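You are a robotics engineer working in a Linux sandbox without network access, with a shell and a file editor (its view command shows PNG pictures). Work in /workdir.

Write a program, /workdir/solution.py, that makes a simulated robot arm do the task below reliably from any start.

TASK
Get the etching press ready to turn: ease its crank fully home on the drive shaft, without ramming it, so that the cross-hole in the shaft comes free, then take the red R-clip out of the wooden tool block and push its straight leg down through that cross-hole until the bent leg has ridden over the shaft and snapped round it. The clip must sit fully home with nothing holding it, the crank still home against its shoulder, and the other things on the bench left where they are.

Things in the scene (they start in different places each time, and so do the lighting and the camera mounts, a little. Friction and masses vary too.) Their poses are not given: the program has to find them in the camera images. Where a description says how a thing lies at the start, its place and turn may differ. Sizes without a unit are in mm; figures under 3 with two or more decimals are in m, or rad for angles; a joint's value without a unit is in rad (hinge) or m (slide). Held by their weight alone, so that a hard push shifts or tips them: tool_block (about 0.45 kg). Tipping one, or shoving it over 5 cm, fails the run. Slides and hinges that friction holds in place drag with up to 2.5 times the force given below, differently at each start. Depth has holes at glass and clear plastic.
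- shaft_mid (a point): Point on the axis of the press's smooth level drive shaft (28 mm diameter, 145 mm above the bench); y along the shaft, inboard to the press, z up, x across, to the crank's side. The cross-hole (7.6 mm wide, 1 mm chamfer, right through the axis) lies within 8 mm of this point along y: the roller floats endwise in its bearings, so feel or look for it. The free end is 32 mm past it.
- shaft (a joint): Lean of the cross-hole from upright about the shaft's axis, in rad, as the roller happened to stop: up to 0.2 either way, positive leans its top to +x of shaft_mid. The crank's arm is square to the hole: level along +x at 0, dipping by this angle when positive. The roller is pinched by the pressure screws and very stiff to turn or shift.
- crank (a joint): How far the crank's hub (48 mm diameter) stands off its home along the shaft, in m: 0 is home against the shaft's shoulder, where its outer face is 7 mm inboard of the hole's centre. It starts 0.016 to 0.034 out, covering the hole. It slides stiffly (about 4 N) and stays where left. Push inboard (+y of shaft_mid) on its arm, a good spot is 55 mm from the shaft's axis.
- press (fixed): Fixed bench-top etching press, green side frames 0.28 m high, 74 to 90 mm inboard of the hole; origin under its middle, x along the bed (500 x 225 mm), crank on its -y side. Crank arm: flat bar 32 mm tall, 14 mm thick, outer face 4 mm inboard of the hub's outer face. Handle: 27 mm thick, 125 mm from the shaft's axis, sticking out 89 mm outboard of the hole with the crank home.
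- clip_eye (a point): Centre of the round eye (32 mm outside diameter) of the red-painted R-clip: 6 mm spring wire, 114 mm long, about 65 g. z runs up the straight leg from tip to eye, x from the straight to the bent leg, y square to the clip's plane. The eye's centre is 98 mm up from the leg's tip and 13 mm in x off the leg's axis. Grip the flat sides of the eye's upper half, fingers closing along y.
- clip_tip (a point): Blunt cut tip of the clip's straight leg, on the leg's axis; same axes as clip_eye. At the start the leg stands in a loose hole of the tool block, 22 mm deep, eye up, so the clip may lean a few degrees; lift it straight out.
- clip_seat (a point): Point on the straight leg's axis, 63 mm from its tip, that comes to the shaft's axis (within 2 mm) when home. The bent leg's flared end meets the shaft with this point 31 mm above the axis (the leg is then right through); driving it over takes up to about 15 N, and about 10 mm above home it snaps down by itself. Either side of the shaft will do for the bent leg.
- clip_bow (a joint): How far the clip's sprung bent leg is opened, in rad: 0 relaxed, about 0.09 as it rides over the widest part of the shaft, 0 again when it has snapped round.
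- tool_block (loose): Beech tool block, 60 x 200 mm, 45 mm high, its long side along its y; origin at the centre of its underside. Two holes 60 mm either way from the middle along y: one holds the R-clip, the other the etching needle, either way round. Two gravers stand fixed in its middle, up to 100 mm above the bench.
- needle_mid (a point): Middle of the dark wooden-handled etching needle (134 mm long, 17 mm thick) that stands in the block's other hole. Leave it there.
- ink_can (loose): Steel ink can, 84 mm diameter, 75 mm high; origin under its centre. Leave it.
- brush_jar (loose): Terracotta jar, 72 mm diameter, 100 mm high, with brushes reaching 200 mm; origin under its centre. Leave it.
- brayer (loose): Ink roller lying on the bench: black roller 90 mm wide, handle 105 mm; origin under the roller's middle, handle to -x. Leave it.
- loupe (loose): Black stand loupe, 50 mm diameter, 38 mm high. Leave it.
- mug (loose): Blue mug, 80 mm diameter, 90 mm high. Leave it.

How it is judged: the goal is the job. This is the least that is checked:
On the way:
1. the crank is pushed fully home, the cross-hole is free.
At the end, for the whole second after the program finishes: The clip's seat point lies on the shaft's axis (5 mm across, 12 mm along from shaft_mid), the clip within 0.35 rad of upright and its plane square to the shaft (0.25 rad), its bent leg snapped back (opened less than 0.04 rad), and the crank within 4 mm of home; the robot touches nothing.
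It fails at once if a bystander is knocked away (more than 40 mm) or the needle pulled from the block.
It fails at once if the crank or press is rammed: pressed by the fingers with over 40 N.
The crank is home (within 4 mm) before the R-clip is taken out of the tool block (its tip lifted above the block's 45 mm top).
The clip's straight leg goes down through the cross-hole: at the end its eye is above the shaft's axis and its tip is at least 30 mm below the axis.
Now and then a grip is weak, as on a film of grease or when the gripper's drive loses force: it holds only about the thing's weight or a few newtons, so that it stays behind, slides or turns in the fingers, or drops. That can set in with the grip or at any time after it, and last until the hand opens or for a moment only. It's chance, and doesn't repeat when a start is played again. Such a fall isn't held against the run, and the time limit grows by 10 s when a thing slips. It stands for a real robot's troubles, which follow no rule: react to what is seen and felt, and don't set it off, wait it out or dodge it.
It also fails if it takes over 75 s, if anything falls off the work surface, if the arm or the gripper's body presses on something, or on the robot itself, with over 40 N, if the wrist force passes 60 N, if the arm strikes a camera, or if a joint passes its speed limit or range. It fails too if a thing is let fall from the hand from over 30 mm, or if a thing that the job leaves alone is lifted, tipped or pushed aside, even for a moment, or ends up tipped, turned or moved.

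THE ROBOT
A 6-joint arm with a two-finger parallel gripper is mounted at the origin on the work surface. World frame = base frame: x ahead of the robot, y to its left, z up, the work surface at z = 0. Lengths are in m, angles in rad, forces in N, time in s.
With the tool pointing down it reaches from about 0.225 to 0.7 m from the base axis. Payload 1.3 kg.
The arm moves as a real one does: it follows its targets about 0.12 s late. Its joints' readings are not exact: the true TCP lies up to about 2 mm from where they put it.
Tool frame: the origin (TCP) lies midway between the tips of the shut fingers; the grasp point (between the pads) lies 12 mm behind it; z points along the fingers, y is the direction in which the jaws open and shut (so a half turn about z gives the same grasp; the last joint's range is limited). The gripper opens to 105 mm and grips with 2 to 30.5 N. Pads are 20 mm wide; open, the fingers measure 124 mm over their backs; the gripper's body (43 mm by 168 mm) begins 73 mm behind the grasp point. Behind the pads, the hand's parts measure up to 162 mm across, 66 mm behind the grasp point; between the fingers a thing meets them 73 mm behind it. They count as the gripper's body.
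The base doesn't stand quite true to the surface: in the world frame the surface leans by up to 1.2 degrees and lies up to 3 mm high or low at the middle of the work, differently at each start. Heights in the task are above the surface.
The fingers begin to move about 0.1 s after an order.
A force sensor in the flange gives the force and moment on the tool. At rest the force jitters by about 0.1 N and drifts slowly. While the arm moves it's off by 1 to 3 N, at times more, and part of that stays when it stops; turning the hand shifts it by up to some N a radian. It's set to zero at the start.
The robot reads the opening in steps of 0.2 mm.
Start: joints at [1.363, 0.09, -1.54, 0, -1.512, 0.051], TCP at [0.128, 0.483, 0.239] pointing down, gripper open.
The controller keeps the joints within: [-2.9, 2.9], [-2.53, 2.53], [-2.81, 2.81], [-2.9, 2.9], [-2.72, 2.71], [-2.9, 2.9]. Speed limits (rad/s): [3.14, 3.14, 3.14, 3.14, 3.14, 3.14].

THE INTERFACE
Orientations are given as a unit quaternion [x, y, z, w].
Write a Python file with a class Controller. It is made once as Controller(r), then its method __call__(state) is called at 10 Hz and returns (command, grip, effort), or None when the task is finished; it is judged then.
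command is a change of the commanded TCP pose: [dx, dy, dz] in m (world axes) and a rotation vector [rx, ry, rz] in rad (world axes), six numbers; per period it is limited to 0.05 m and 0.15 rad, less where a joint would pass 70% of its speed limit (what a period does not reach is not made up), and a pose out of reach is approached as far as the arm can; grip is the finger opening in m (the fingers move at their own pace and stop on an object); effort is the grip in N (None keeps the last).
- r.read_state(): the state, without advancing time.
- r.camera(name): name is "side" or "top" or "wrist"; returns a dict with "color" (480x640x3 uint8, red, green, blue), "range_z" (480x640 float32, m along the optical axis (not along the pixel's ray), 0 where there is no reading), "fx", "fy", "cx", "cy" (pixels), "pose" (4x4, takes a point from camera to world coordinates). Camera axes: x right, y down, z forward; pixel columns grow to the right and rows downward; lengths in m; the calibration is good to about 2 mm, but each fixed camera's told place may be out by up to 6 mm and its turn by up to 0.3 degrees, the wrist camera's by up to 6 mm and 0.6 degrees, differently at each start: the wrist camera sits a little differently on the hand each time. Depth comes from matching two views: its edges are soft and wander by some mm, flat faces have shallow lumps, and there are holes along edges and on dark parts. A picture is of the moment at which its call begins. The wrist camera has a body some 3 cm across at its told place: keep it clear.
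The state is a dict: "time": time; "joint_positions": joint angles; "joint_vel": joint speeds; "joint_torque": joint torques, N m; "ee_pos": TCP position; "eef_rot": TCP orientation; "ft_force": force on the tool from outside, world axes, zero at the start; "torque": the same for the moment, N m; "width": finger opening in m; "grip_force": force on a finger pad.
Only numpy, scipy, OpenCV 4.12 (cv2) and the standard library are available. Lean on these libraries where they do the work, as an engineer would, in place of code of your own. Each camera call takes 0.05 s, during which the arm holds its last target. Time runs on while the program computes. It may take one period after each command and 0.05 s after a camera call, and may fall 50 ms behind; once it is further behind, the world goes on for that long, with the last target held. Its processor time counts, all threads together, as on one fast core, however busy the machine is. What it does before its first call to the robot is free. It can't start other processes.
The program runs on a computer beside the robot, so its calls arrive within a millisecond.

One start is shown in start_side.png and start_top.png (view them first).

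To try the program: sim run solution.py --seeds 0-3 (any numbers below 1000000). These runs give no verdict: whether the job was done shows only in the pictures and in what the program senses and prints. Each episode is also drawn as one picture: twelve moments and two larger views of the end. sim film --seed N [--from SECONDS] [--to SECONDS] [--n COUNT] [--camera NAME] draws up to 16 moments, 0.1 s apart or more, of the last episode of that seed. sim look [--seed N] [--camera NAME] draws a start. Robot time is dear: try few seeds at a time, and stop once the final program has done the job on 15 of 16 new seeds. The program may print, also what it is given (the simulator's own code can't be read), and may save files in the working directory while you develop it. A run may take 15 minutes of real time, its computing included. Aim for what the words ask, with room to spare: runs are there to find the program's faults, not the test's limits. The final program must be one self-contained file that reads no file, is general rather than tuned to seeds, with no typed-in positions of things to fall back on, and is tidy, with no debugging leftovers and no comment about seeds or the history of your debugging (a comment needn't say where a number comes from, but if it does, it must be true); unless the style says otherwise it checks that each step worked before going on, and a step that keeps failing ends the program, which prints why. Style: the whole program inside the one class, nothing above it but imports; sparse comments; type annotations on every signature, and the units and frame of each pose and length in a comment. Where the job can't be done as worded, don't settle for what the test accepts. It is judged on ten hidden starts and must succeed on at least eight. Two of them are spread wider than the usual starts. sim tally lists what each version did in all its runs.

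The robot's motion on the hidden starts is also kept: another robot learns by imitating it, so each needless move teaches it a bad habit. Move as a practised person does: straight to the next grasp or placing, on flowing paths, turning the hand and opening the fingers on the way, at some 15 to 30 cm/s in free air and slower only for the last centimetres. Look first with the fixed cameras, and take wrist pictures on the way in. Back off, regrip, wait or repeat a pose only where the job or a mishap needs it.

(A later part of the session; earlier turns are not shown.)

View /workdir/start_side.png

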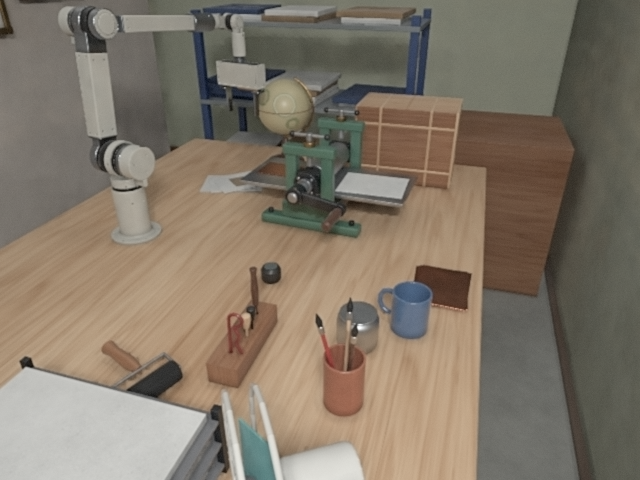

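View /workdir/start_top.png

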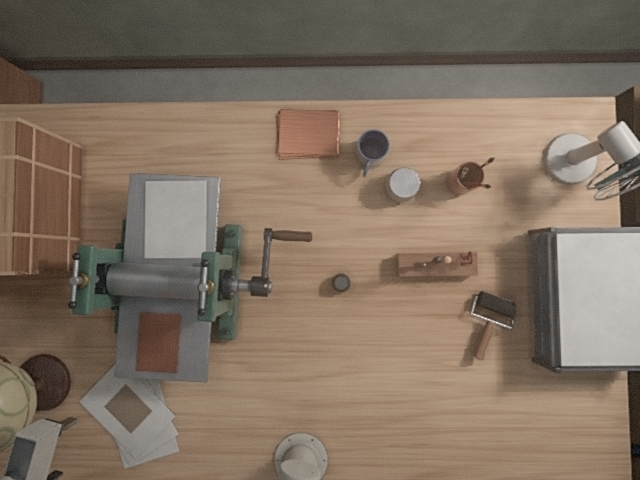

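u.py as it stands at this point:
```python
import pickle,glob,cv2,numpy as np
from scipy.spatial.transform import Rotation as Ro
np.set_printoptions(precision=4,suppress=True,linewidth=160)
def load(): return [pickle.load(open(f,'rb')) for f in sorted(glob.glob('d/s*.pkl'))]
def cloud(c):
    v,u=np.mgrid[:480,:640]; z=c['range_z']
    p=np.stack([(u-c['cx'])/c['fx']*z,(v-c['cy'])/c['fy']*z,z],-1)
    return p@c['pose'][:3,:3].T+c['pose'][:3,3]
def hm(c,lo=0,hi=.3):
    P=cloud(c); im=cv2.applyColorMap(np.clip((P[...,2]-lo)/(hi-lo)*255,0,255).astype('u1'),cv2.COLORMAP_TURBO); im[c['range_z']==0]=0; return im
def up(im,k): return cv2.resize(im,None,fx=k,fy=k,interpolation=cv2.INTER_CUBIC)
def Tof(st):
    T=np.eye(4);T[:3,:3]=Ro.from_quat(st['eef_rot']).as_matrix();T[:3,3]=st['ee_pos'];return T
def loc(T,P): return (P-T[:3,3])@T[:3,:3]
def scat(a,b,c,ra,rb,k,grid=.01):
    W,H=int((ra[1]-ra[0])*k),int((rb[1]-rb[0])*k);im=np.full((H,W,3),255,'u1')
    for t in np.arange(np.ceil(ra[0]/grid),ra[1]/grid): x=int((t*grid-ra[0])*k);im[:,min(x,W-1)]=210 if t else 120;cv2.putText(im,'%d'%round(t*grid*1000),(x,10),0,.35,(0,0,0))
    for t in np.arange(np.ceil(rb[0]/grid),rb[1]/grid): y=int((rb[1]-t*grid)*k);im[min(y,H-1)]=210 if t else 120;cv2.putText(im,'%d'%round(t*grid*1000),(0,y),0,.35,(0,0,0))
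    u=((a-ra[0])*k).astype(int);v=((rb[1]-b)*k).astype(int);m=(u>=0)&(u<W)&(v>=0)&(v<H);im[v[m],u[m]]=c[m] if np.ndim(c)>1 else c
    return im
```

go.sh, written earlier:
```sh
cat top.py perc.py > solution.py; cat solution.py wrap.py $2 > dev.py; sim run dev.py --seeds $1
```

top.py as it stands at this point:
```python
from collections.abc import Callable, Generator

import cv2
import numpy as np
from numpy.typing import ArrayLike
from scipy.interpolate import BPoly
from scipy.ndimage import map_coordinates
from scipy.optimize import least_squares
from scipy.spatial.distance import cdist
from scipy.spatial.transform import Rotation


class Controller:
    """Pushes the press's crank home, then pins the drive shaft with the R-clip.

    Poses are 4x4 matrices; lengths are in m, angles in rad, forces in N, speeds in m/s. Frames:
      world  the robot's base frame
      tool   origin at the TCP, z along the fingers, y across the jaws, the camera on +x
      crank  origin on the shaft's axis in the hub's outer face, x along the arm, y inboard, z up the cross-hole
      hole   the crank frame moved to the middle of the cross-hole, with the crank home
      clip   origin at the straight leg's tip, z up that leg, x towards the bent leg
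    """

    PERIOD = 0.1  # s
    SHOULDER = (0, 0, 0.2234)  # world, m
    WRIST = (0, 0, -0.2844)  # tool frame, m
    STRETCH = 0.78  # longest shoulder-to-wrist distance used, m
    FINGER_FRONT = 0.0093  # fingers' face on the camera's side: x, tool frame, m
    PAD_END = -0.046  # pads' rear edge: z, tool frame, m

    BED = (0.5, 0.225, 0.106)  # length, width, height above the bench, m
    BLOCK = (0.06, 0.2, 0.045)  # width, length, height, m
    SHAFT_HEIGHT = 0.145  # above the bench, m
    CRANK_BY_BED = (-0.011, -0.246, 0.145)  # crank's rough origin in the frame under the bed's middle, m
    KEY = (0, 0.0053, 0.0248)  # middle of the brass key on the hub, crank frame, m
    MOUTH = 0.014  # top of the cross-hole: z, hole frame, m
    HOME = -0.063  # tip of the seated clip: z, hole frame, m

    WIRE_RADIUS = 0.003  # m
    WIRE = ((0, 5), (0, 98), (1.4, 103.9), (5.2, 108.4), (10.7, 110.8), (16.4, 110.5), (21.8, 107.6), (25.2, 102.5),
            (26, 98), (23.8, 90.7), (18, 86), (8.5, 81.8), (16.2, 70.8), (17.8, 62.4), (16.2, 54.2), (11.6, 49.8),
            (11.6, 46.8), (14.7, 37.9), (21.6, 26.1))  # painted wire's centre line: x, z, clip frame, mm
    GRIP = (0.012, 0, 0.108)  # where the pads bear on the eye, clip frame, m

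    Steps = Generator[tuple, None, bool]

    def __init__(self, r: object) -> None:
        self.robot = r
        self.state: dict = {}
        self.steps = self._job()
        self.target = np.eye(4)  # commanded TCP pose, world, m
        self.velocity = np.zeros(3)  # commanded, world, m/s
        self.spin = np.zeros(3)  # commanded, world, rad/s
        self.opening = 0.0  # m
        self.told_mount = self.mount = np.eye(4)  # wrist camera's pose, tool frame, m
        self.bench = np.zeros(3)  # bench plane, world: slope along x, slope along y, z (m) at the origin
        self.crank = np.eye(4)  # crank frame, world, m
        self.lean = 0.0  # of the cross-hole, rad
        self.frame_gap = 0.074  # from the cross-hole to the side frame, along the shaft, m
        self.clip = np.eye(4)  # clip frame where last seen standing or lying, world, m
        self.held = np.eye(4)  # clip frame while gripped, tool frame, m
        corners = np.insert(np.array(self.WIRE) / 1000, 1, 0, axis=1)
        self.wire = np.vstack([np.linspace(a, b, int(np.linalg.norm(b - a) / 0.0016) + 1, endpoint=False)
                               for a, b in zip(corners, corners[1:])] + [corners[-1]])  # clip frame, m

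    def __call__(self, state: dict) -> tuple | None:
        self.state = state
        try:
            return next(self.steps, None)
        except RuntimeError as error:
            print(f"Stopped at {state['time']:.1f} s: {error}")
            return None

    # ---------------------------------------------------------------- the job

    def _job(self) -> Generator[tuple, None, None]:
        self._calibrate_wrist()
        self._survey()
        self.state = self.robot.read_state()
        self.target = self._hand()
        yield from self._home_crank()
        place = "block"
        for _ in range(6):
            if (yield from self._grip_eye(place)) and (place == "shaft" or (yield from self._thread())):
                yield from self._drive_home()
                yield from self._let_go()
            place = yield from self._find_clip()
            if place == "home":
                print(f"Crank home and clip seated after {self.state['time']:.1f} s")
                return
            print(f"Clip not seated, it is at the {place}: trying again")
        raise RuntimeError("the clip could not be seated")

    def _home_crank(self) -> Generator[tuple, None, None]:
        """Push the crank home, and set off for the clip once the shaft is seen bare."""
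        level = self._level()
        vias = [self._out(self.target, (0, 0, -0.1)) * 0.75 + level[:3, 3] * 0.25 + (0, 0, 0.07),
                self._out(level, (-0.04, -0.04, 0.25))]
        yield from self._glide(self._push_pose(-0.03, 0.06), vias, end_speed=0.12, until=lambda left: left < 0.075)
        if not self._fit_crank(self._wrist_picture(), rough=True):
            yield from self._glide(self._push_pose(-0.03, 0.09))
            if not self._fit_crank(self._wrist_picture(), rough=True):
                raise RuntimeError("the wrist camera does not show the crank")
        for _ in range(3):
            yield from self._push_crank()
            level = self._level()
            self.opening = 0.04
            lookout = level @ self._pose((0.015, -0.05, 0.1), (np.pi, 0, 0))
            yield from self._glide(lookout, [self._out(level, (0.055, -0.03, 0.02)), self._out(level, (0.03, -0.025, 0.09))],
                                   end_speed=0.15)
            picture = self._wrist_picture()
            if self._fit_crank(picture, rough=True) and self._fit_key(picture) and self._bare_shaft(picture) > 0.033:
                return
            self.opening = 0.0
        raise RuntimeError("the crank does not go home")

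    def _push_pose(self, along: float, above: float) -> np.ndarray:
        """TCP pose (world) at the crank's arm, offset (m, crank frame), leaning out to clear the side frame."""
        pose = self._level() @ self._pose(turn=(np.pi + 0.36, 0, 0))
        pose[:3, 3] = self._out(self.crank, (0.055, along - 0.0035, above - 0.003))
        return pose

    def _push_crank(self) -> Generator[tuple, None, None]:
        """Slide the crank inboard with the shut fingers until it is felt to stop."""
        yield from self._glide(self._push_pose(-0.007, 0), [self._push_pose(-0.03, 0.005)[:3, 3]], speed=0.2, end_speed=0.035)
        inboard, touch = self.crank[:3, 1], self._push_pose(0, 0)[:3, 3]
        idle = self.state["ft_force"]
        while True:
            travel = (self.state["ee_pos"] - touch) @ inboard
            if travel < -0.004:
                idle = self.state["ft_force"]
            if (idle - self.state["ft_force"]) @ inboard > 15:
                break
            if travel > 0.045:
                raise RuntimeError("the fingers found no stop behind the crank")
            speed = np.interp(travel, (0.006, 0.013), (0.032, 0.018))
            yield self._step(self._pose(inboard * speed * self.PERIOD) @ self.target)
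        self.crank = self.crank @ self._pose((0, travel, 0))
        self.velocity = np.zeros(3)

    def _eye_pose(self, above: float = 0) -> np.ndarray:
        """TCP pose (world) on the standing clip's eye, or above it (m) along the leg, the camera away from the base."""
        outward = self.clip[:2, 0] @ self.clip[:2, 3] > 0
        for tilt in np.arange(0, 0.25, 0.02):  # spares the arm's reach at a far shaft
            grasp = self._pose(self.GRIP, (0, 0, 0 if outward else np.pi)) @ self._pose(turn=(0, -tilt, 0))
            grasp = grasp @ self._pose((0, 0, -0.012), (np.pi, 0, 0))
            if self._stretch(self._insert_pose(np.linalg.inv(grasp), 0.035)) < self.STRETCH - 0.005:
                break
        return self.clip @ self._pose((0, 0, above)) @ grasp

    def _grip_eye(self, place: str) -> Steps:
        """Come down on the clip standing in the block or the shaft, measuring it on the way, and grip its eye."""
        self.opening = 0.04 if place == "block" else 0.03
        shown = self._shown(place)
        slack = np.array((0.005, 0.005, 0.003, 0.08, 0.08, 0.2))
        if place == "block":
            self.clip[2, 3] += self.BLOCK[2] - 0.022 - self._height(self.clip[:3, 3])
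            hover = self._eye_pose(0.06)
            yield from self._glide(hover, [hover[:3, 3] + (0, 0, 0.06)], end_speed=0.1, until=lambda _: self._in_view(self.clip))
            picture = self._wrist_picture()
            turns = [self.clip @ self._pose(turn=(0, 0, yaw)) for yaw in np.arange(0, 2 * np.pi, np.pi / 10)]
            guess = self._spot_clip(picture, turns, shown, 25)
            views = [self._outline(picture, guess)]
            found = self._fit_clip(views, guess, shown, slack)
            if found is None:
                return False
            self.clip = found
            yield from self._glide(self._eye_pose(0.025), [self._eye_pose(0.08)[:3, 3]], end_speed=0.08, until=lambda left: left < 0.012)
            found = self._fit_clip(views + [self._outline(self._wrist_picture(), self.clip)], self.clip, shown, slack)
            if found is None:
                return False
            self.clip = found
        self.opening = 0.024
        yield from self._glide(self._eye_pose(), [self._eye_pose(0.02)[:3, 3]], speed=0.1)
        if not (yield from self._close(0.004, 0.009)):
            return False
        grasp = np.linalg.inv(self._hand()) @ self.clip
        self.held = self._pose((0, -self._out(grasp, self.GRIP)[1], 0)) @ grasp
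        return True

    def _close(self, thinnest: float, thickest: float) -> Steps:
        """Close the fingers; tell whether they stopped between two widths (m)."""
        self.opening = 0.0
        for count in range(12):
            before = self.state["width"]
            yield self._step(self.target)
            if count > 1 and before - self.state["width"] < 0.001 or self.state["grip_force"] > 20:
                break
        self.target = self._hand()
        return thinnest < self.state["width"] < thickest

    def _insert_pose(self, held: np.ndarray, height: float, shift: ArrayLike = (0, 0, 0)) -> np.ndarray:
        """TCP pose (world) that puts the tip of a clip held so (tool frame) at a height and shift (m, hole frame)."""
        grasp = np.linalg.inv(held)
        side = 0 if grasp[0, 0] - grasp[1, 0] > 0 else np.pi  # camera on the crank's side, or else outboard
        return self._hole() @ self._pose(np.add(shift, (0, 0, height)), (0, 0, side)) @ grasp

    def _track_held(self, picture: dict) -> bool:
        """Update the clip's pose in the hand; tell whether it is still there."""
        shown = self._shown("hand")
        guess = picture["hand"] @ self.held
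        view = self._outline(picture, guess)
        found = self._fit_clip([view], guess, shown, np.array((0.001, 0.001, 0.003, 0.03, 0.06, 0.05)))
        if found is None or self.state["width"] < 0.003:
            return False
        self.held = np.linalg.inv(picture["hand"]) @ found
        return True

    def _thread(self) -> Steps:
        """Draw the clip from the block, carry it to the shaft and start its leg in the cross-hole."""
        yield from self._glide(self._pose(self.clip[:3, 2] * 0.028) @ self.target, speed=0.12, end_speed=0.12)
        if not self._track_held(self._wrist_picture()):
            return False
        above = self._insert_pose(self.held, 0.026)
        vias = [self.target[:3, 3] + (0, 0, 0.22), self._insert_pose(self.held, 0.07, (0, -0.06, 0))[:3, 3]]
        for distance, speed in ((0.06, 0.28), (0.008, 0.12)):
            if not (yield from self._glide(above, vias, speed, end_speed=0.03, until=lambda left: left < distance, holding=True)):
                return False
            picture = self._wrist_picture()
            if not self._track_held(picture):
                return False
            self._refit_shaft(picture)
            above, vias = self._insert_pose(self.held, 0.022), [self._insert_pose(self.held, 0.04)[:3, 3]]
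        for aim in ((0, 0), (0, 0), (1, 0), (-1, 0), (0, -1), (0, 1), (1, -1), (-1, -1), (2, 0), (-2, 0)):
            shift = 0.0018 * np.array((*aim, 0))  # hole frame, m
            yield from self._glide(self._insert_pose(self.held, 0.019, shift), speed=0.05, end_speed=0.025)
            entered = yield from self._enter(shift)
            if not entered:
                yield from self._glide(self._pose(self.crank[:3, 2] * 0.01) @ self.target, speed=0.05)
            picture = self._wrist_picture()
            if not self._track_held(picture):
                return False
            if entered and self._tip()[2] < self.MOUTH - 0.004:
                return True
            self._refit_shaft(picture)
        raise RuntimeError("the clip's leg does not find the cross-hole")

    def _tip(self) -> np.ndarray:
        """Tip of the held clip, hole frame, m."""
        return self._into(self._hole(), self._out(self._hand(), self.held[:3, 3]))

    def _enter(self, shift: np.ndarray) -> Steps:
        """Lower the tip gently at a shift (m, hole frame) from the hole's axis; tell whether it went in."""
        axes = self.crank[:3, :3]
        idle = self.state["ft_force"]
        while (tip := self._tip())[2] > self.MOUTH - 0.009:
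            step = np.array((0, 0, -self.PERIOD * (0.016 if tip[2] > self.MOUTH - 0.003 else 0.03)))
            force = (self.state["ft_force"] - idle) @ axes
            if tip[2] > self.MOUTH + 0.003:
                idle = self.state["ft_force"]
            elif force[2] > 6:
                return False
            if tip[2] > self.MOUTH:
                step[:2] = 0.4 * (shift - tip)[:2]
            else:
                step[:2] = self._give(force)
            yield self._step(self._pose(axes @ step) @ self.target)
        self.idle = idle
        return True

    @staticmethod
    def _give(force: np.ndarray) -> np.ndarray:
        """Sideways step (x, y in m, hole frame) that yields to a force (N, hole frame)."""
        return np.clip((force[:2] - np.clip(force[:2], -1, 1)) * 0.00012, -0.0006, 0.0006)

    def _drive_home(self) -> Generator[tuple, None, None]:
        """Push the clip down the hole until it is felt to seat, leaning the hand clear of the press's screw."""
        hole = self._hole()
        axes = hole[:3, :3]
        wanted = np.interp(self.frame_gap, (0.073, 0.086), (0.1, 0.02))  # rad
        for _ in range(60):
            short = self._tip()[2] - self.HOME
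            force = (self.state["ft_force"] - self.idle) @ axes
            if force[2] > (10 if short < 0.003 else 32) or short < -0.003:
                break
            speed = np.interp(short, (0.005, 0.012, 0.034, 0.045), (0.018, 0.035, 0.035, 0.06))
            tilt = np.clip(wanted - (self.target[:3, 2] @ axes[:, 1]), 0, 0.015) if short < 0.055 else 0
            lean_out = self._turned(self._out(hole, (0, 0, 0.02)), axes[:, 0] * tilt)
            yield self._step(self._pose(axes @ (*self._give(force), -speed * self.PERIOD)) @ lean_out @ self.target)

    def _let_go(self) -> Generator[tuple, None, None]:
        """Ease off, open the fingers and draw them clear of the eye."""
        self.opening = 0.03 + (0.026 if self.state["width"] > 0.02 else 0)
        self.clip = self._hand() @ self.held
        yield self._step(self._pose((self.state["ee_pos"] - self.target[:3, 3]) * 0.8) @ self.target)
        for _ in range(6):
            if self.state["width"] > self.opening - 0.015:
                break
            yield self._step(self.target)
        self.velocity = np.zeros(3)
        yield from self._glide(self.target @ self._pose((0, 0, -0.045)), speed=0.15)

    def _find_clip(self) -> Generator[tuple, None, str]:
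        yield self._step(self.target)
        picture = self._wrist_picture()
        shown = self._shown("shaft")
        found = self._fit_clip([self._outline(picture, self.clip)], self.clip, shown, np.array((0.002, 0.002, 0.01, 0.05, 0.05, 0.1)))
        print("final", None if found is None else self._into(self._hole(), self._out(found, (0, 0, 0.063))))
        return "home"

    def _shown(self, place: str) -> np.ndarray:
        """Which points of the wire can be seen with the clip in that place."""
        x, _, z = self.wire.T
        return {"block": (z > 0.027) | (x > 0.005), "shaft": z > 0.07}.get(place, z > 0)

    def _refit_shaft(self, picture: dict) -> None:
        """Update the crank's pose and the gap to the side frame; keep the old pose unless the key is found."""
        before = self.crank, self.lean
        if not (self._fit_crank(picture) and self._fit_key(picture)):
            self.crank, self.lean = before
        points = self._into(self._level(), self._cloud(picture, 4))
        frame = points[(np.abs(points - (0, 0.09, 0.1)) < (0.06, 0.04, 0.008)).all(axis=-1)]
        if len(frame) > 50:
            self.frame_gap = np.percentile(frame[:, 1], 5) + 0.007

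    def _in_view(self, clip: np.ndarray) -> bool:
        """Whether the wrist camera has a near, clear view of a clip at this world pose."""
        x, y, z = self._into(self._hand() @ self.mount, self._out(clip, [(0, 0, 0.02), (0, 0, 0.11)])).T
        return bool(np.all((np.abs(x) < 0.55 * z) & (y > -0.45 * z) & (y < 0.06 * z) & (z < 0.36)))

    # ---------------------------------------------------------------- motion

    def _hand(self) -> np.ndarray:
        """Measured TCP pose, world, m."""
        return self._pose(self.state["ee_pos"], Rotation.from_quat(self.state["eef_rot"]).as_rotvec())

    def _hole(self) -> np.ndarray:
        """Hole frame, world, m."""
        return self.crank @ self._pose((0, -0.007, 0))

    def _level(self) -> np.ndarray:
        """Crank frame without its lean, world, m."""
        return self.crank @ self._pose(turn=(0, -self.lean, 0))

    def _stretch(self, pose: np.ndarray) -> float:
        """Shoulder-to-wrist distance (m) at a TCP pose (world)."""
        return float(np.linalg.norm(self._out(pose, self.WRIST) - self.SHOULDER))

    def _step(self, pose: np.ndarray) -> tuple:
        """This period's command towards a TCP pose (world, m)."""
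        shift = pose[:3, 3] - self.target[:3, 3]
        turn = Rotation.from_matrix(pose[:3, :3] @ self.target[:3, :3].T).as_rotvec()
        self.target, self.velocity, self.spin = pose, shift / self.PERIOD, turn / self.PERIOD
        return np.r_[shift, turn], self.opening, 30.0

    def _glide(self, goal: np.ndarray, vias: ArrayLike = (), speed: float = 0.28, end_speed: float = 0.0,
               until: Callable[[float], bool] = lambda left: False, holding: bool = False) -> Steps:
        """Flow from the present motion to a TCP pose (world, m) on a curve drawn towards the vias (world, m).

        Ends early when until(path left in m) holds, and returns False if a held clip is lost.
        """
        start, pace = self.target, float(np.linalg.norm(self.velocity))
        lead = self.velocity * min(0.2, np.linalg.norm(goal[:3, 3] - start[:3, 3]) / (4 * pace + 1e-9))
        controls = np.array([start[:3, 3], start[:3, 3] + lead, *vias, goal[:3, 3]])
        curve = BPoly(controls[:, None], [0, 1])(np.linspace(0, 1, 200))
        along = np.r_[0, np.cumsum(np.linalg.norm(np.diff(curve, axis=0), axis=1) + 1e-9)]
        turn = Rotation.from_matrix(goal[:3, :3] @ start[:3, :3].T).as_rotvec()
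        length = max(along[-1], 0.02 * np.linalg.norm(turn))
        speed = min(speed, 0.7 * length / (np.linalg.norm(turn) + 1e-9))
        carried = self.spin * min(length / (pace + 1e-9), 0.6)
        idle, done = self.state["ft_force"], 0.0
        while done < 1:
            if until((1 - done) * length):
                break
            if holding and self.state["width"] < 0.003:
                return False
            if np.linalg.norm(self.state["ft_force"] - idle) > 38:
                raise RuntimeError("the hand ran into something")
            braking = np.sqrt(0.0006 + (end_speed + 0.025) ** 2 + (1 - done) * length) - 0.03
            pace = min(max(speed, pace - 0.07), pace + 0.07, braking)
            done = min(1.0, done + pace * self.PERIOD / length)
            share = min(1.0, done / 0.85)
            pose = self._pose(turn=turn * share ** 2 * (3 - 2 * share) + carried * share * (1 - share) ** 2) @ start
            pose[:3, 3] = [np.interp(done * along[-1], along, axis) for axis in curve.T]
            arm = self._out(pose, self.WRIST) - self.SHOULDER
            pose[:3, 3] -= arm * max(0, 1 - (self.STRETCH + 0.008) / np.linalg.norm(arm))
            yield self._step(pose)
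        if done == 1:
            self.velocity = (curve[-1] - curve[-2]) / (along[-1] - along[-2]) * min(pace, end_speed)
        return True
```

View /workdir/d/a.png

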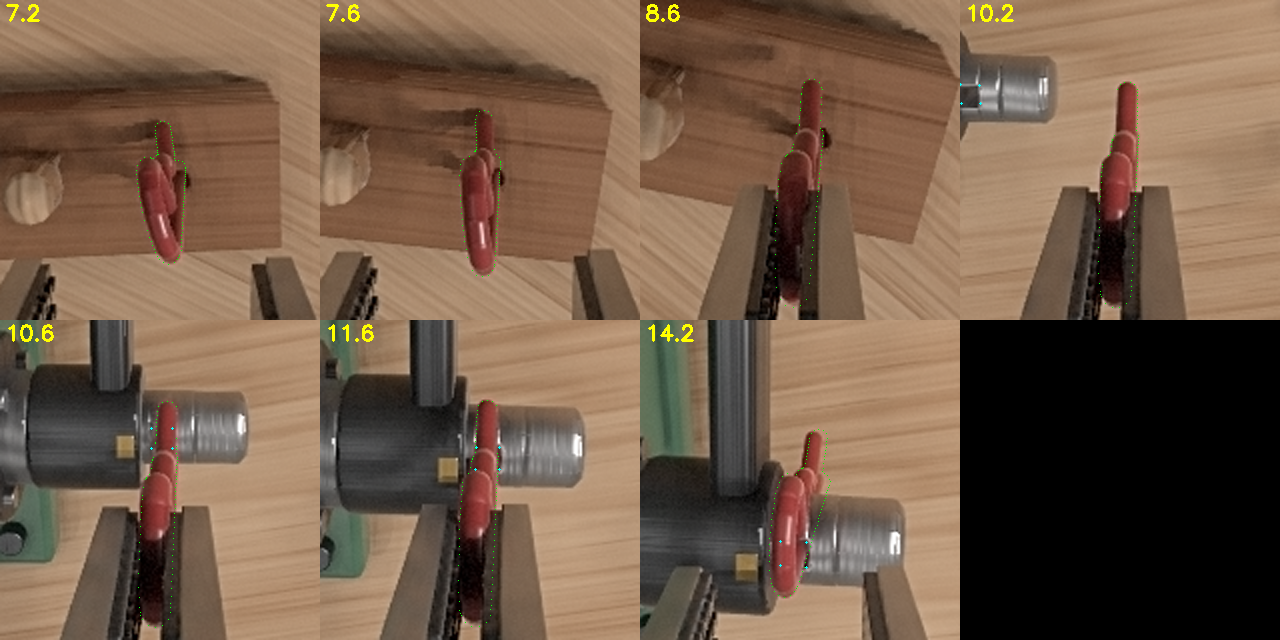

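```bash
cd /workdir; python3 - <<'E'
s=open('top.py').read()
def rep(a,b):
    global s
    assert s.count(a)==1,a
    s=s.replace(a,b)
def between(a,b,new):
    global s
    i=s.index(a);j=s.index(b,i);s=s[:i]+new+s[j:]
rep('''            self.opening = 0.04
            lookout = level @ self._pose((0.015, -0.05, 0.1), (np.pi, 0, 0))
            yield from self._glide(lookout, [self._out(level, (0.055, -0.03, 0.02)), self._out(level, (0.03, -0.025, 0.09))],
                                   end_speed=0.15)
''','''            lookout = level @ self._pose((0.015, -0.06, 0.1), (np.pi, 0, 0))
            vias = [self._push_pose(-0.05, 0.01)[:3, 3], self._out(level, (0.03, -0.025, 0.09))]
            yield from self._glide(lookout, vias, speed=0.22, end_speed=0.18)
''')
rep('''                return
            self.opening = 0.0
''','''                return
''')
rep("(y < 0.06 * z) & (z < 0.36)","(y < 0.11 * z) & (z < 0.41)")
rep('''        yield from self._glide(self._pose(self.clip[:3, 2] * 0.028) @ self.target, speed=0.12, end_speed=0.12)
        if not self._track_held(self._wrist_picture()):
            return False
''','''        gripped, depth = self.target, self.held[2, 3]
        drawn = self._pose(self.clip[:3, 2] * 0.034) @ gripped
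        yield from self._glide(drawn, speed=0.07, end_speed=0.07, until=lambda left: left < 0.016)
        if self.state["grip_force"] < 15 or not self._track_held(self._wrist_picture()) or self.held[2, 3] > depth + 0.003:
            self.opening = 0.03
            yield from self._glide(self._pose(self.clip[:3, 2] * 0.05) @ gripped, speed=0.05)
            return False
        yield from self._glide(drawn, speed=0.15, end_speed=0.15)
''')
between("    def _find_clip","    def _shown",'''    def _find_clip(self) -> Generator[tuple, None, str]:
        """Look where the clip is: "home", "shaft" (in the hole, not seated) or "block"."""
        picture = self._wrist_picture()
        hole = self._hole()
        red = self._into(hole, self._cloud(picture, 1)[self._redness(picture["color"]) > 0.16])
        red = red[(np.abs(red - (0, 0, 0.085)) < (0.035, 0.012, 0.05)).all(axis=1)]
        if len(red) > 80:
            top = np.percentile(red[:, 2], 90)
            side = 0 if np.median(red[red[:, 2] > top - 0.012, 0]) > 0 else np.pi
            guess = hole @ self._pose((0, 0, top - 0.113), (0, 0, side))
            slack = np.array((0.003, 0.003, 0.004, 0.05, 0.05, 0.2))
            found = self._fit_clip([self._outline(picture, guess)], guess, self._shown("shaft"), slack)
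            self.clip = guess if found is None else found
            print("seat", top - .113 + .063, found is not None, self._into(hole, self._out(self.clip, (0, 0, 0.063))))
            return "home" if self._into(hole, self._out(self.clip, (0, 0, -self.HOME)))[2] < 0.006 else "shaft"
        if np.linalg.norm(self.state["ee_pos"] - self.clip[:3, 3]) < 0.2 and self.state["width"] > 0.02:
            return "block"
        raise RuntimeError("lost")
        yield

''')
rep("self.target @ self._pose((0, 0, -0.045)), speed=0.15","self.target @ self._pose((0, 0, -0.06)), speed=0.18")
rep("        self.clip = self._hand() @ self.held\n","")
open('top.py','w').write(s)
E
cat >> wrap.py <<'E'
E
cat > sm.py <<'E'
from u import *
import sys
for i in sys.argv[1:]:
    L,P,F,*_=pickle.load(open(f'd/r{i}.pkl','rb'));H=L[-1]['hole'];o=f"{i} lean {L[-1]['lean']:.2f} gap {L[-1]['gap']*1e3:.0f} r {np.hypot(*H[:2,3]):.2f} "
    for ph in['home_crank/push_crank','thread/enter','drive_home']:
        f=np.array([l['st']['ft_force']@H[:3,:3] for l in L if l['ph']==ph])
        if len(f):o+=f" {ph[-5:]} {abs(f-f[0]).max(0).round(1)}"
    g=[l['st']['grip_force'] for l in L if l['ph'][:6] in('thread','drive_')]
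    print(o,'grip',round(min(g),1) if g else None,'fails',sum(f[3] is None for f in F),'/',len(F))
E
cat > run.sh <<'E'
bash go.sh $1 $2 > d/out.txt 2>&1; grep -v -E "printed:|drawn|^[0-9]+ runs?" d/out.txt | sed 's/peaks (.*limit)//'; python3 sm.py $(grep -E '^ +id ' d/out.txt | awk '{print $2}')
E
bash run.sh 1-7
```

```text
seed 1: ran (15.93 s, 0.23 s of it while the program computed)
  : {'wrist_N': 18.54, 'joint_speed': 0.3}
    seat 0.05399182172565532 False [-6.10303086e-18 -5.03922940e-19  5.39918217e-02]
    Clip not seated, it is at the shaft: trying again
    seat 3.9416005298414936e-05 True [ 0.00242101 -0.00059692  0.00183902]
    Crank home and clip seated after 14.6 s
    id 51701
seed 2: ran (18.68 s, 0.23 s of it while the program computed)
  : {'wrist_N': 16.66, 'joint_speed': 0.3}
    seat 0.05061736474896737 True [ 0.00945078 -0.00365942  0.02825085]
    Clip not seated, it is at the shaft: trying again
    seat 0.026999467193989254 False [ 3.41288583e-17 -5.67580911e-18  2.69994672e-02]
    Clip not seated, it is at the shaft: trying again
    seat -0.00016682034500049847 False [ 3.38462288e-17 -3.68711934e-18 -1.66820345e-04]
    Crank home and clip seated after 17.3 s
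    id 50297
seed 3: ran (16.32 s, 0.17 s of it while the program computed)
  : {'wrist_N': 17.09, 'joint_speed': 0.32}
    seat 1.76158048651176e-05 True [ 0.00389916 -0.00156684  0.00084093]
    Crank home and clip seated after 15.0 s
    id 49525
seed 4: ran (30.67 s, 0.28 s of it while the program computed)
  : {'wrist_N': 35.0, 'joint_speed': 0.45}
    seat 0.02174937724205156 True [-0.00110663 -0.00049071  0.02707998]
    Clip not seated, it is at the shaft: trying again
    seat 0.022346403780467275 True [ 0.00140511 -0.00321984  0.02642889]
    Clip not seated, it is at the shaft: trying again
    seat 0.022133887729639354 True [ 0.00272193 -0.00257624  0.02684244]
    Clip not seated, it is at the shaft: trying again
    seat 0.022715519611950785 True [ 0.00482948 -0.00136603  0.02587818]
    Clip not seated, it is at the shaft: trying again
    seat 0.022210991956517434 False [-7.49856340e-17  4.34029622e-18  2.22109920e-02]
    Clip not seated, it is at the shaft: trying again
    seat 0.02248551286547884 True [ 4.76094145e-03 -4.09606280e-05  2.66819287e-02]
    Clip not seated, it is at the shaft: trying again
    Stopped at 29.3 s: the clip could not be seated
    id 51203
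seed 5: ran (15.56 s, 0.21 s of it while the program computed)
  : {'wrist_N': 21.54, 'joint_speed': 0.32}
    seat 2.5170205865218676e-05 True [ 0.00132457 -0.00193022  0.00153642]
    Crank home and clip seated after 14.2 s
    id 50644
seed 6: ran (14.74 s, 0.19 s of it while the program computed)
  : {'wrist_N': 21.49, 'joint_speed': 0.35}
    seat -0.0007118343003434113 True [ 0.00289195 -0.00091164  0.00116659]
    Crank home and clip seated after 13.4 s
    id 55112
seed 7: ran (15.66 s, 0.21 s of it while the program computed)
  : {'wrist_N': 23.5, 'joint_speed': 0.3}
    seat 0.0005272015365105839 True [ 0.00220723 -0.00141305  0.00162287]
    Crank home and clip seated after 14.3 s
    id 48110
51701 lean -0.03 gap 83 r 0.50  crank [ 4.2 12.6  8.2] enter [0.7 0.9 0.8] _home [ 2.8  2.1 14.4] grip 30.0 fails 1 / 8
50297 lean 0.19 gap 81 r 0.63  crank [ 4.  14.4  2.9] enter [0.8 1.1 1.1] _home [ 3.3  3.8 14.3] grip 30.0 fails 2 / 9
49525 lean -0.02 gap 86 r 0.50  crank [ 4.  13.8  5.8] enter [0.7 0.2 1.1] _home [ 3.4  1.  14.8] grip 29.9 fails 0 / 7
51203 lean 0.16 gap 85 r 0.61  crank [ 2.8 11.7  2.8] enter [0.4 0.9 1.2] _home [ 4.   2.1 31.4] grip 29.4 fails 1 / 12
50644 lean -0.11 gap 79 r 0.51  crank [ 2.1 16.1  8.5] enter [0.5 0.5 1.1] _home [ 4.1  4.1 13.5] grip 16.3 fails 0 / 7
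55112 lean 0.06 gap 71 r 0.44  crank [ 6.  12.1  8.5] enter [0.8 1.1 1.2] _home [ 3.2  2.9 15.6] grip 8.0 fails 0 / 7
48110 lean 0.16 gap 83 r 0.63  crank [ 7.2 14.9 10.3] enter [1.3 0.6 0.3] _home [ 3.8  2.3 14.3] grip 30.0 fails 0 / 7
```

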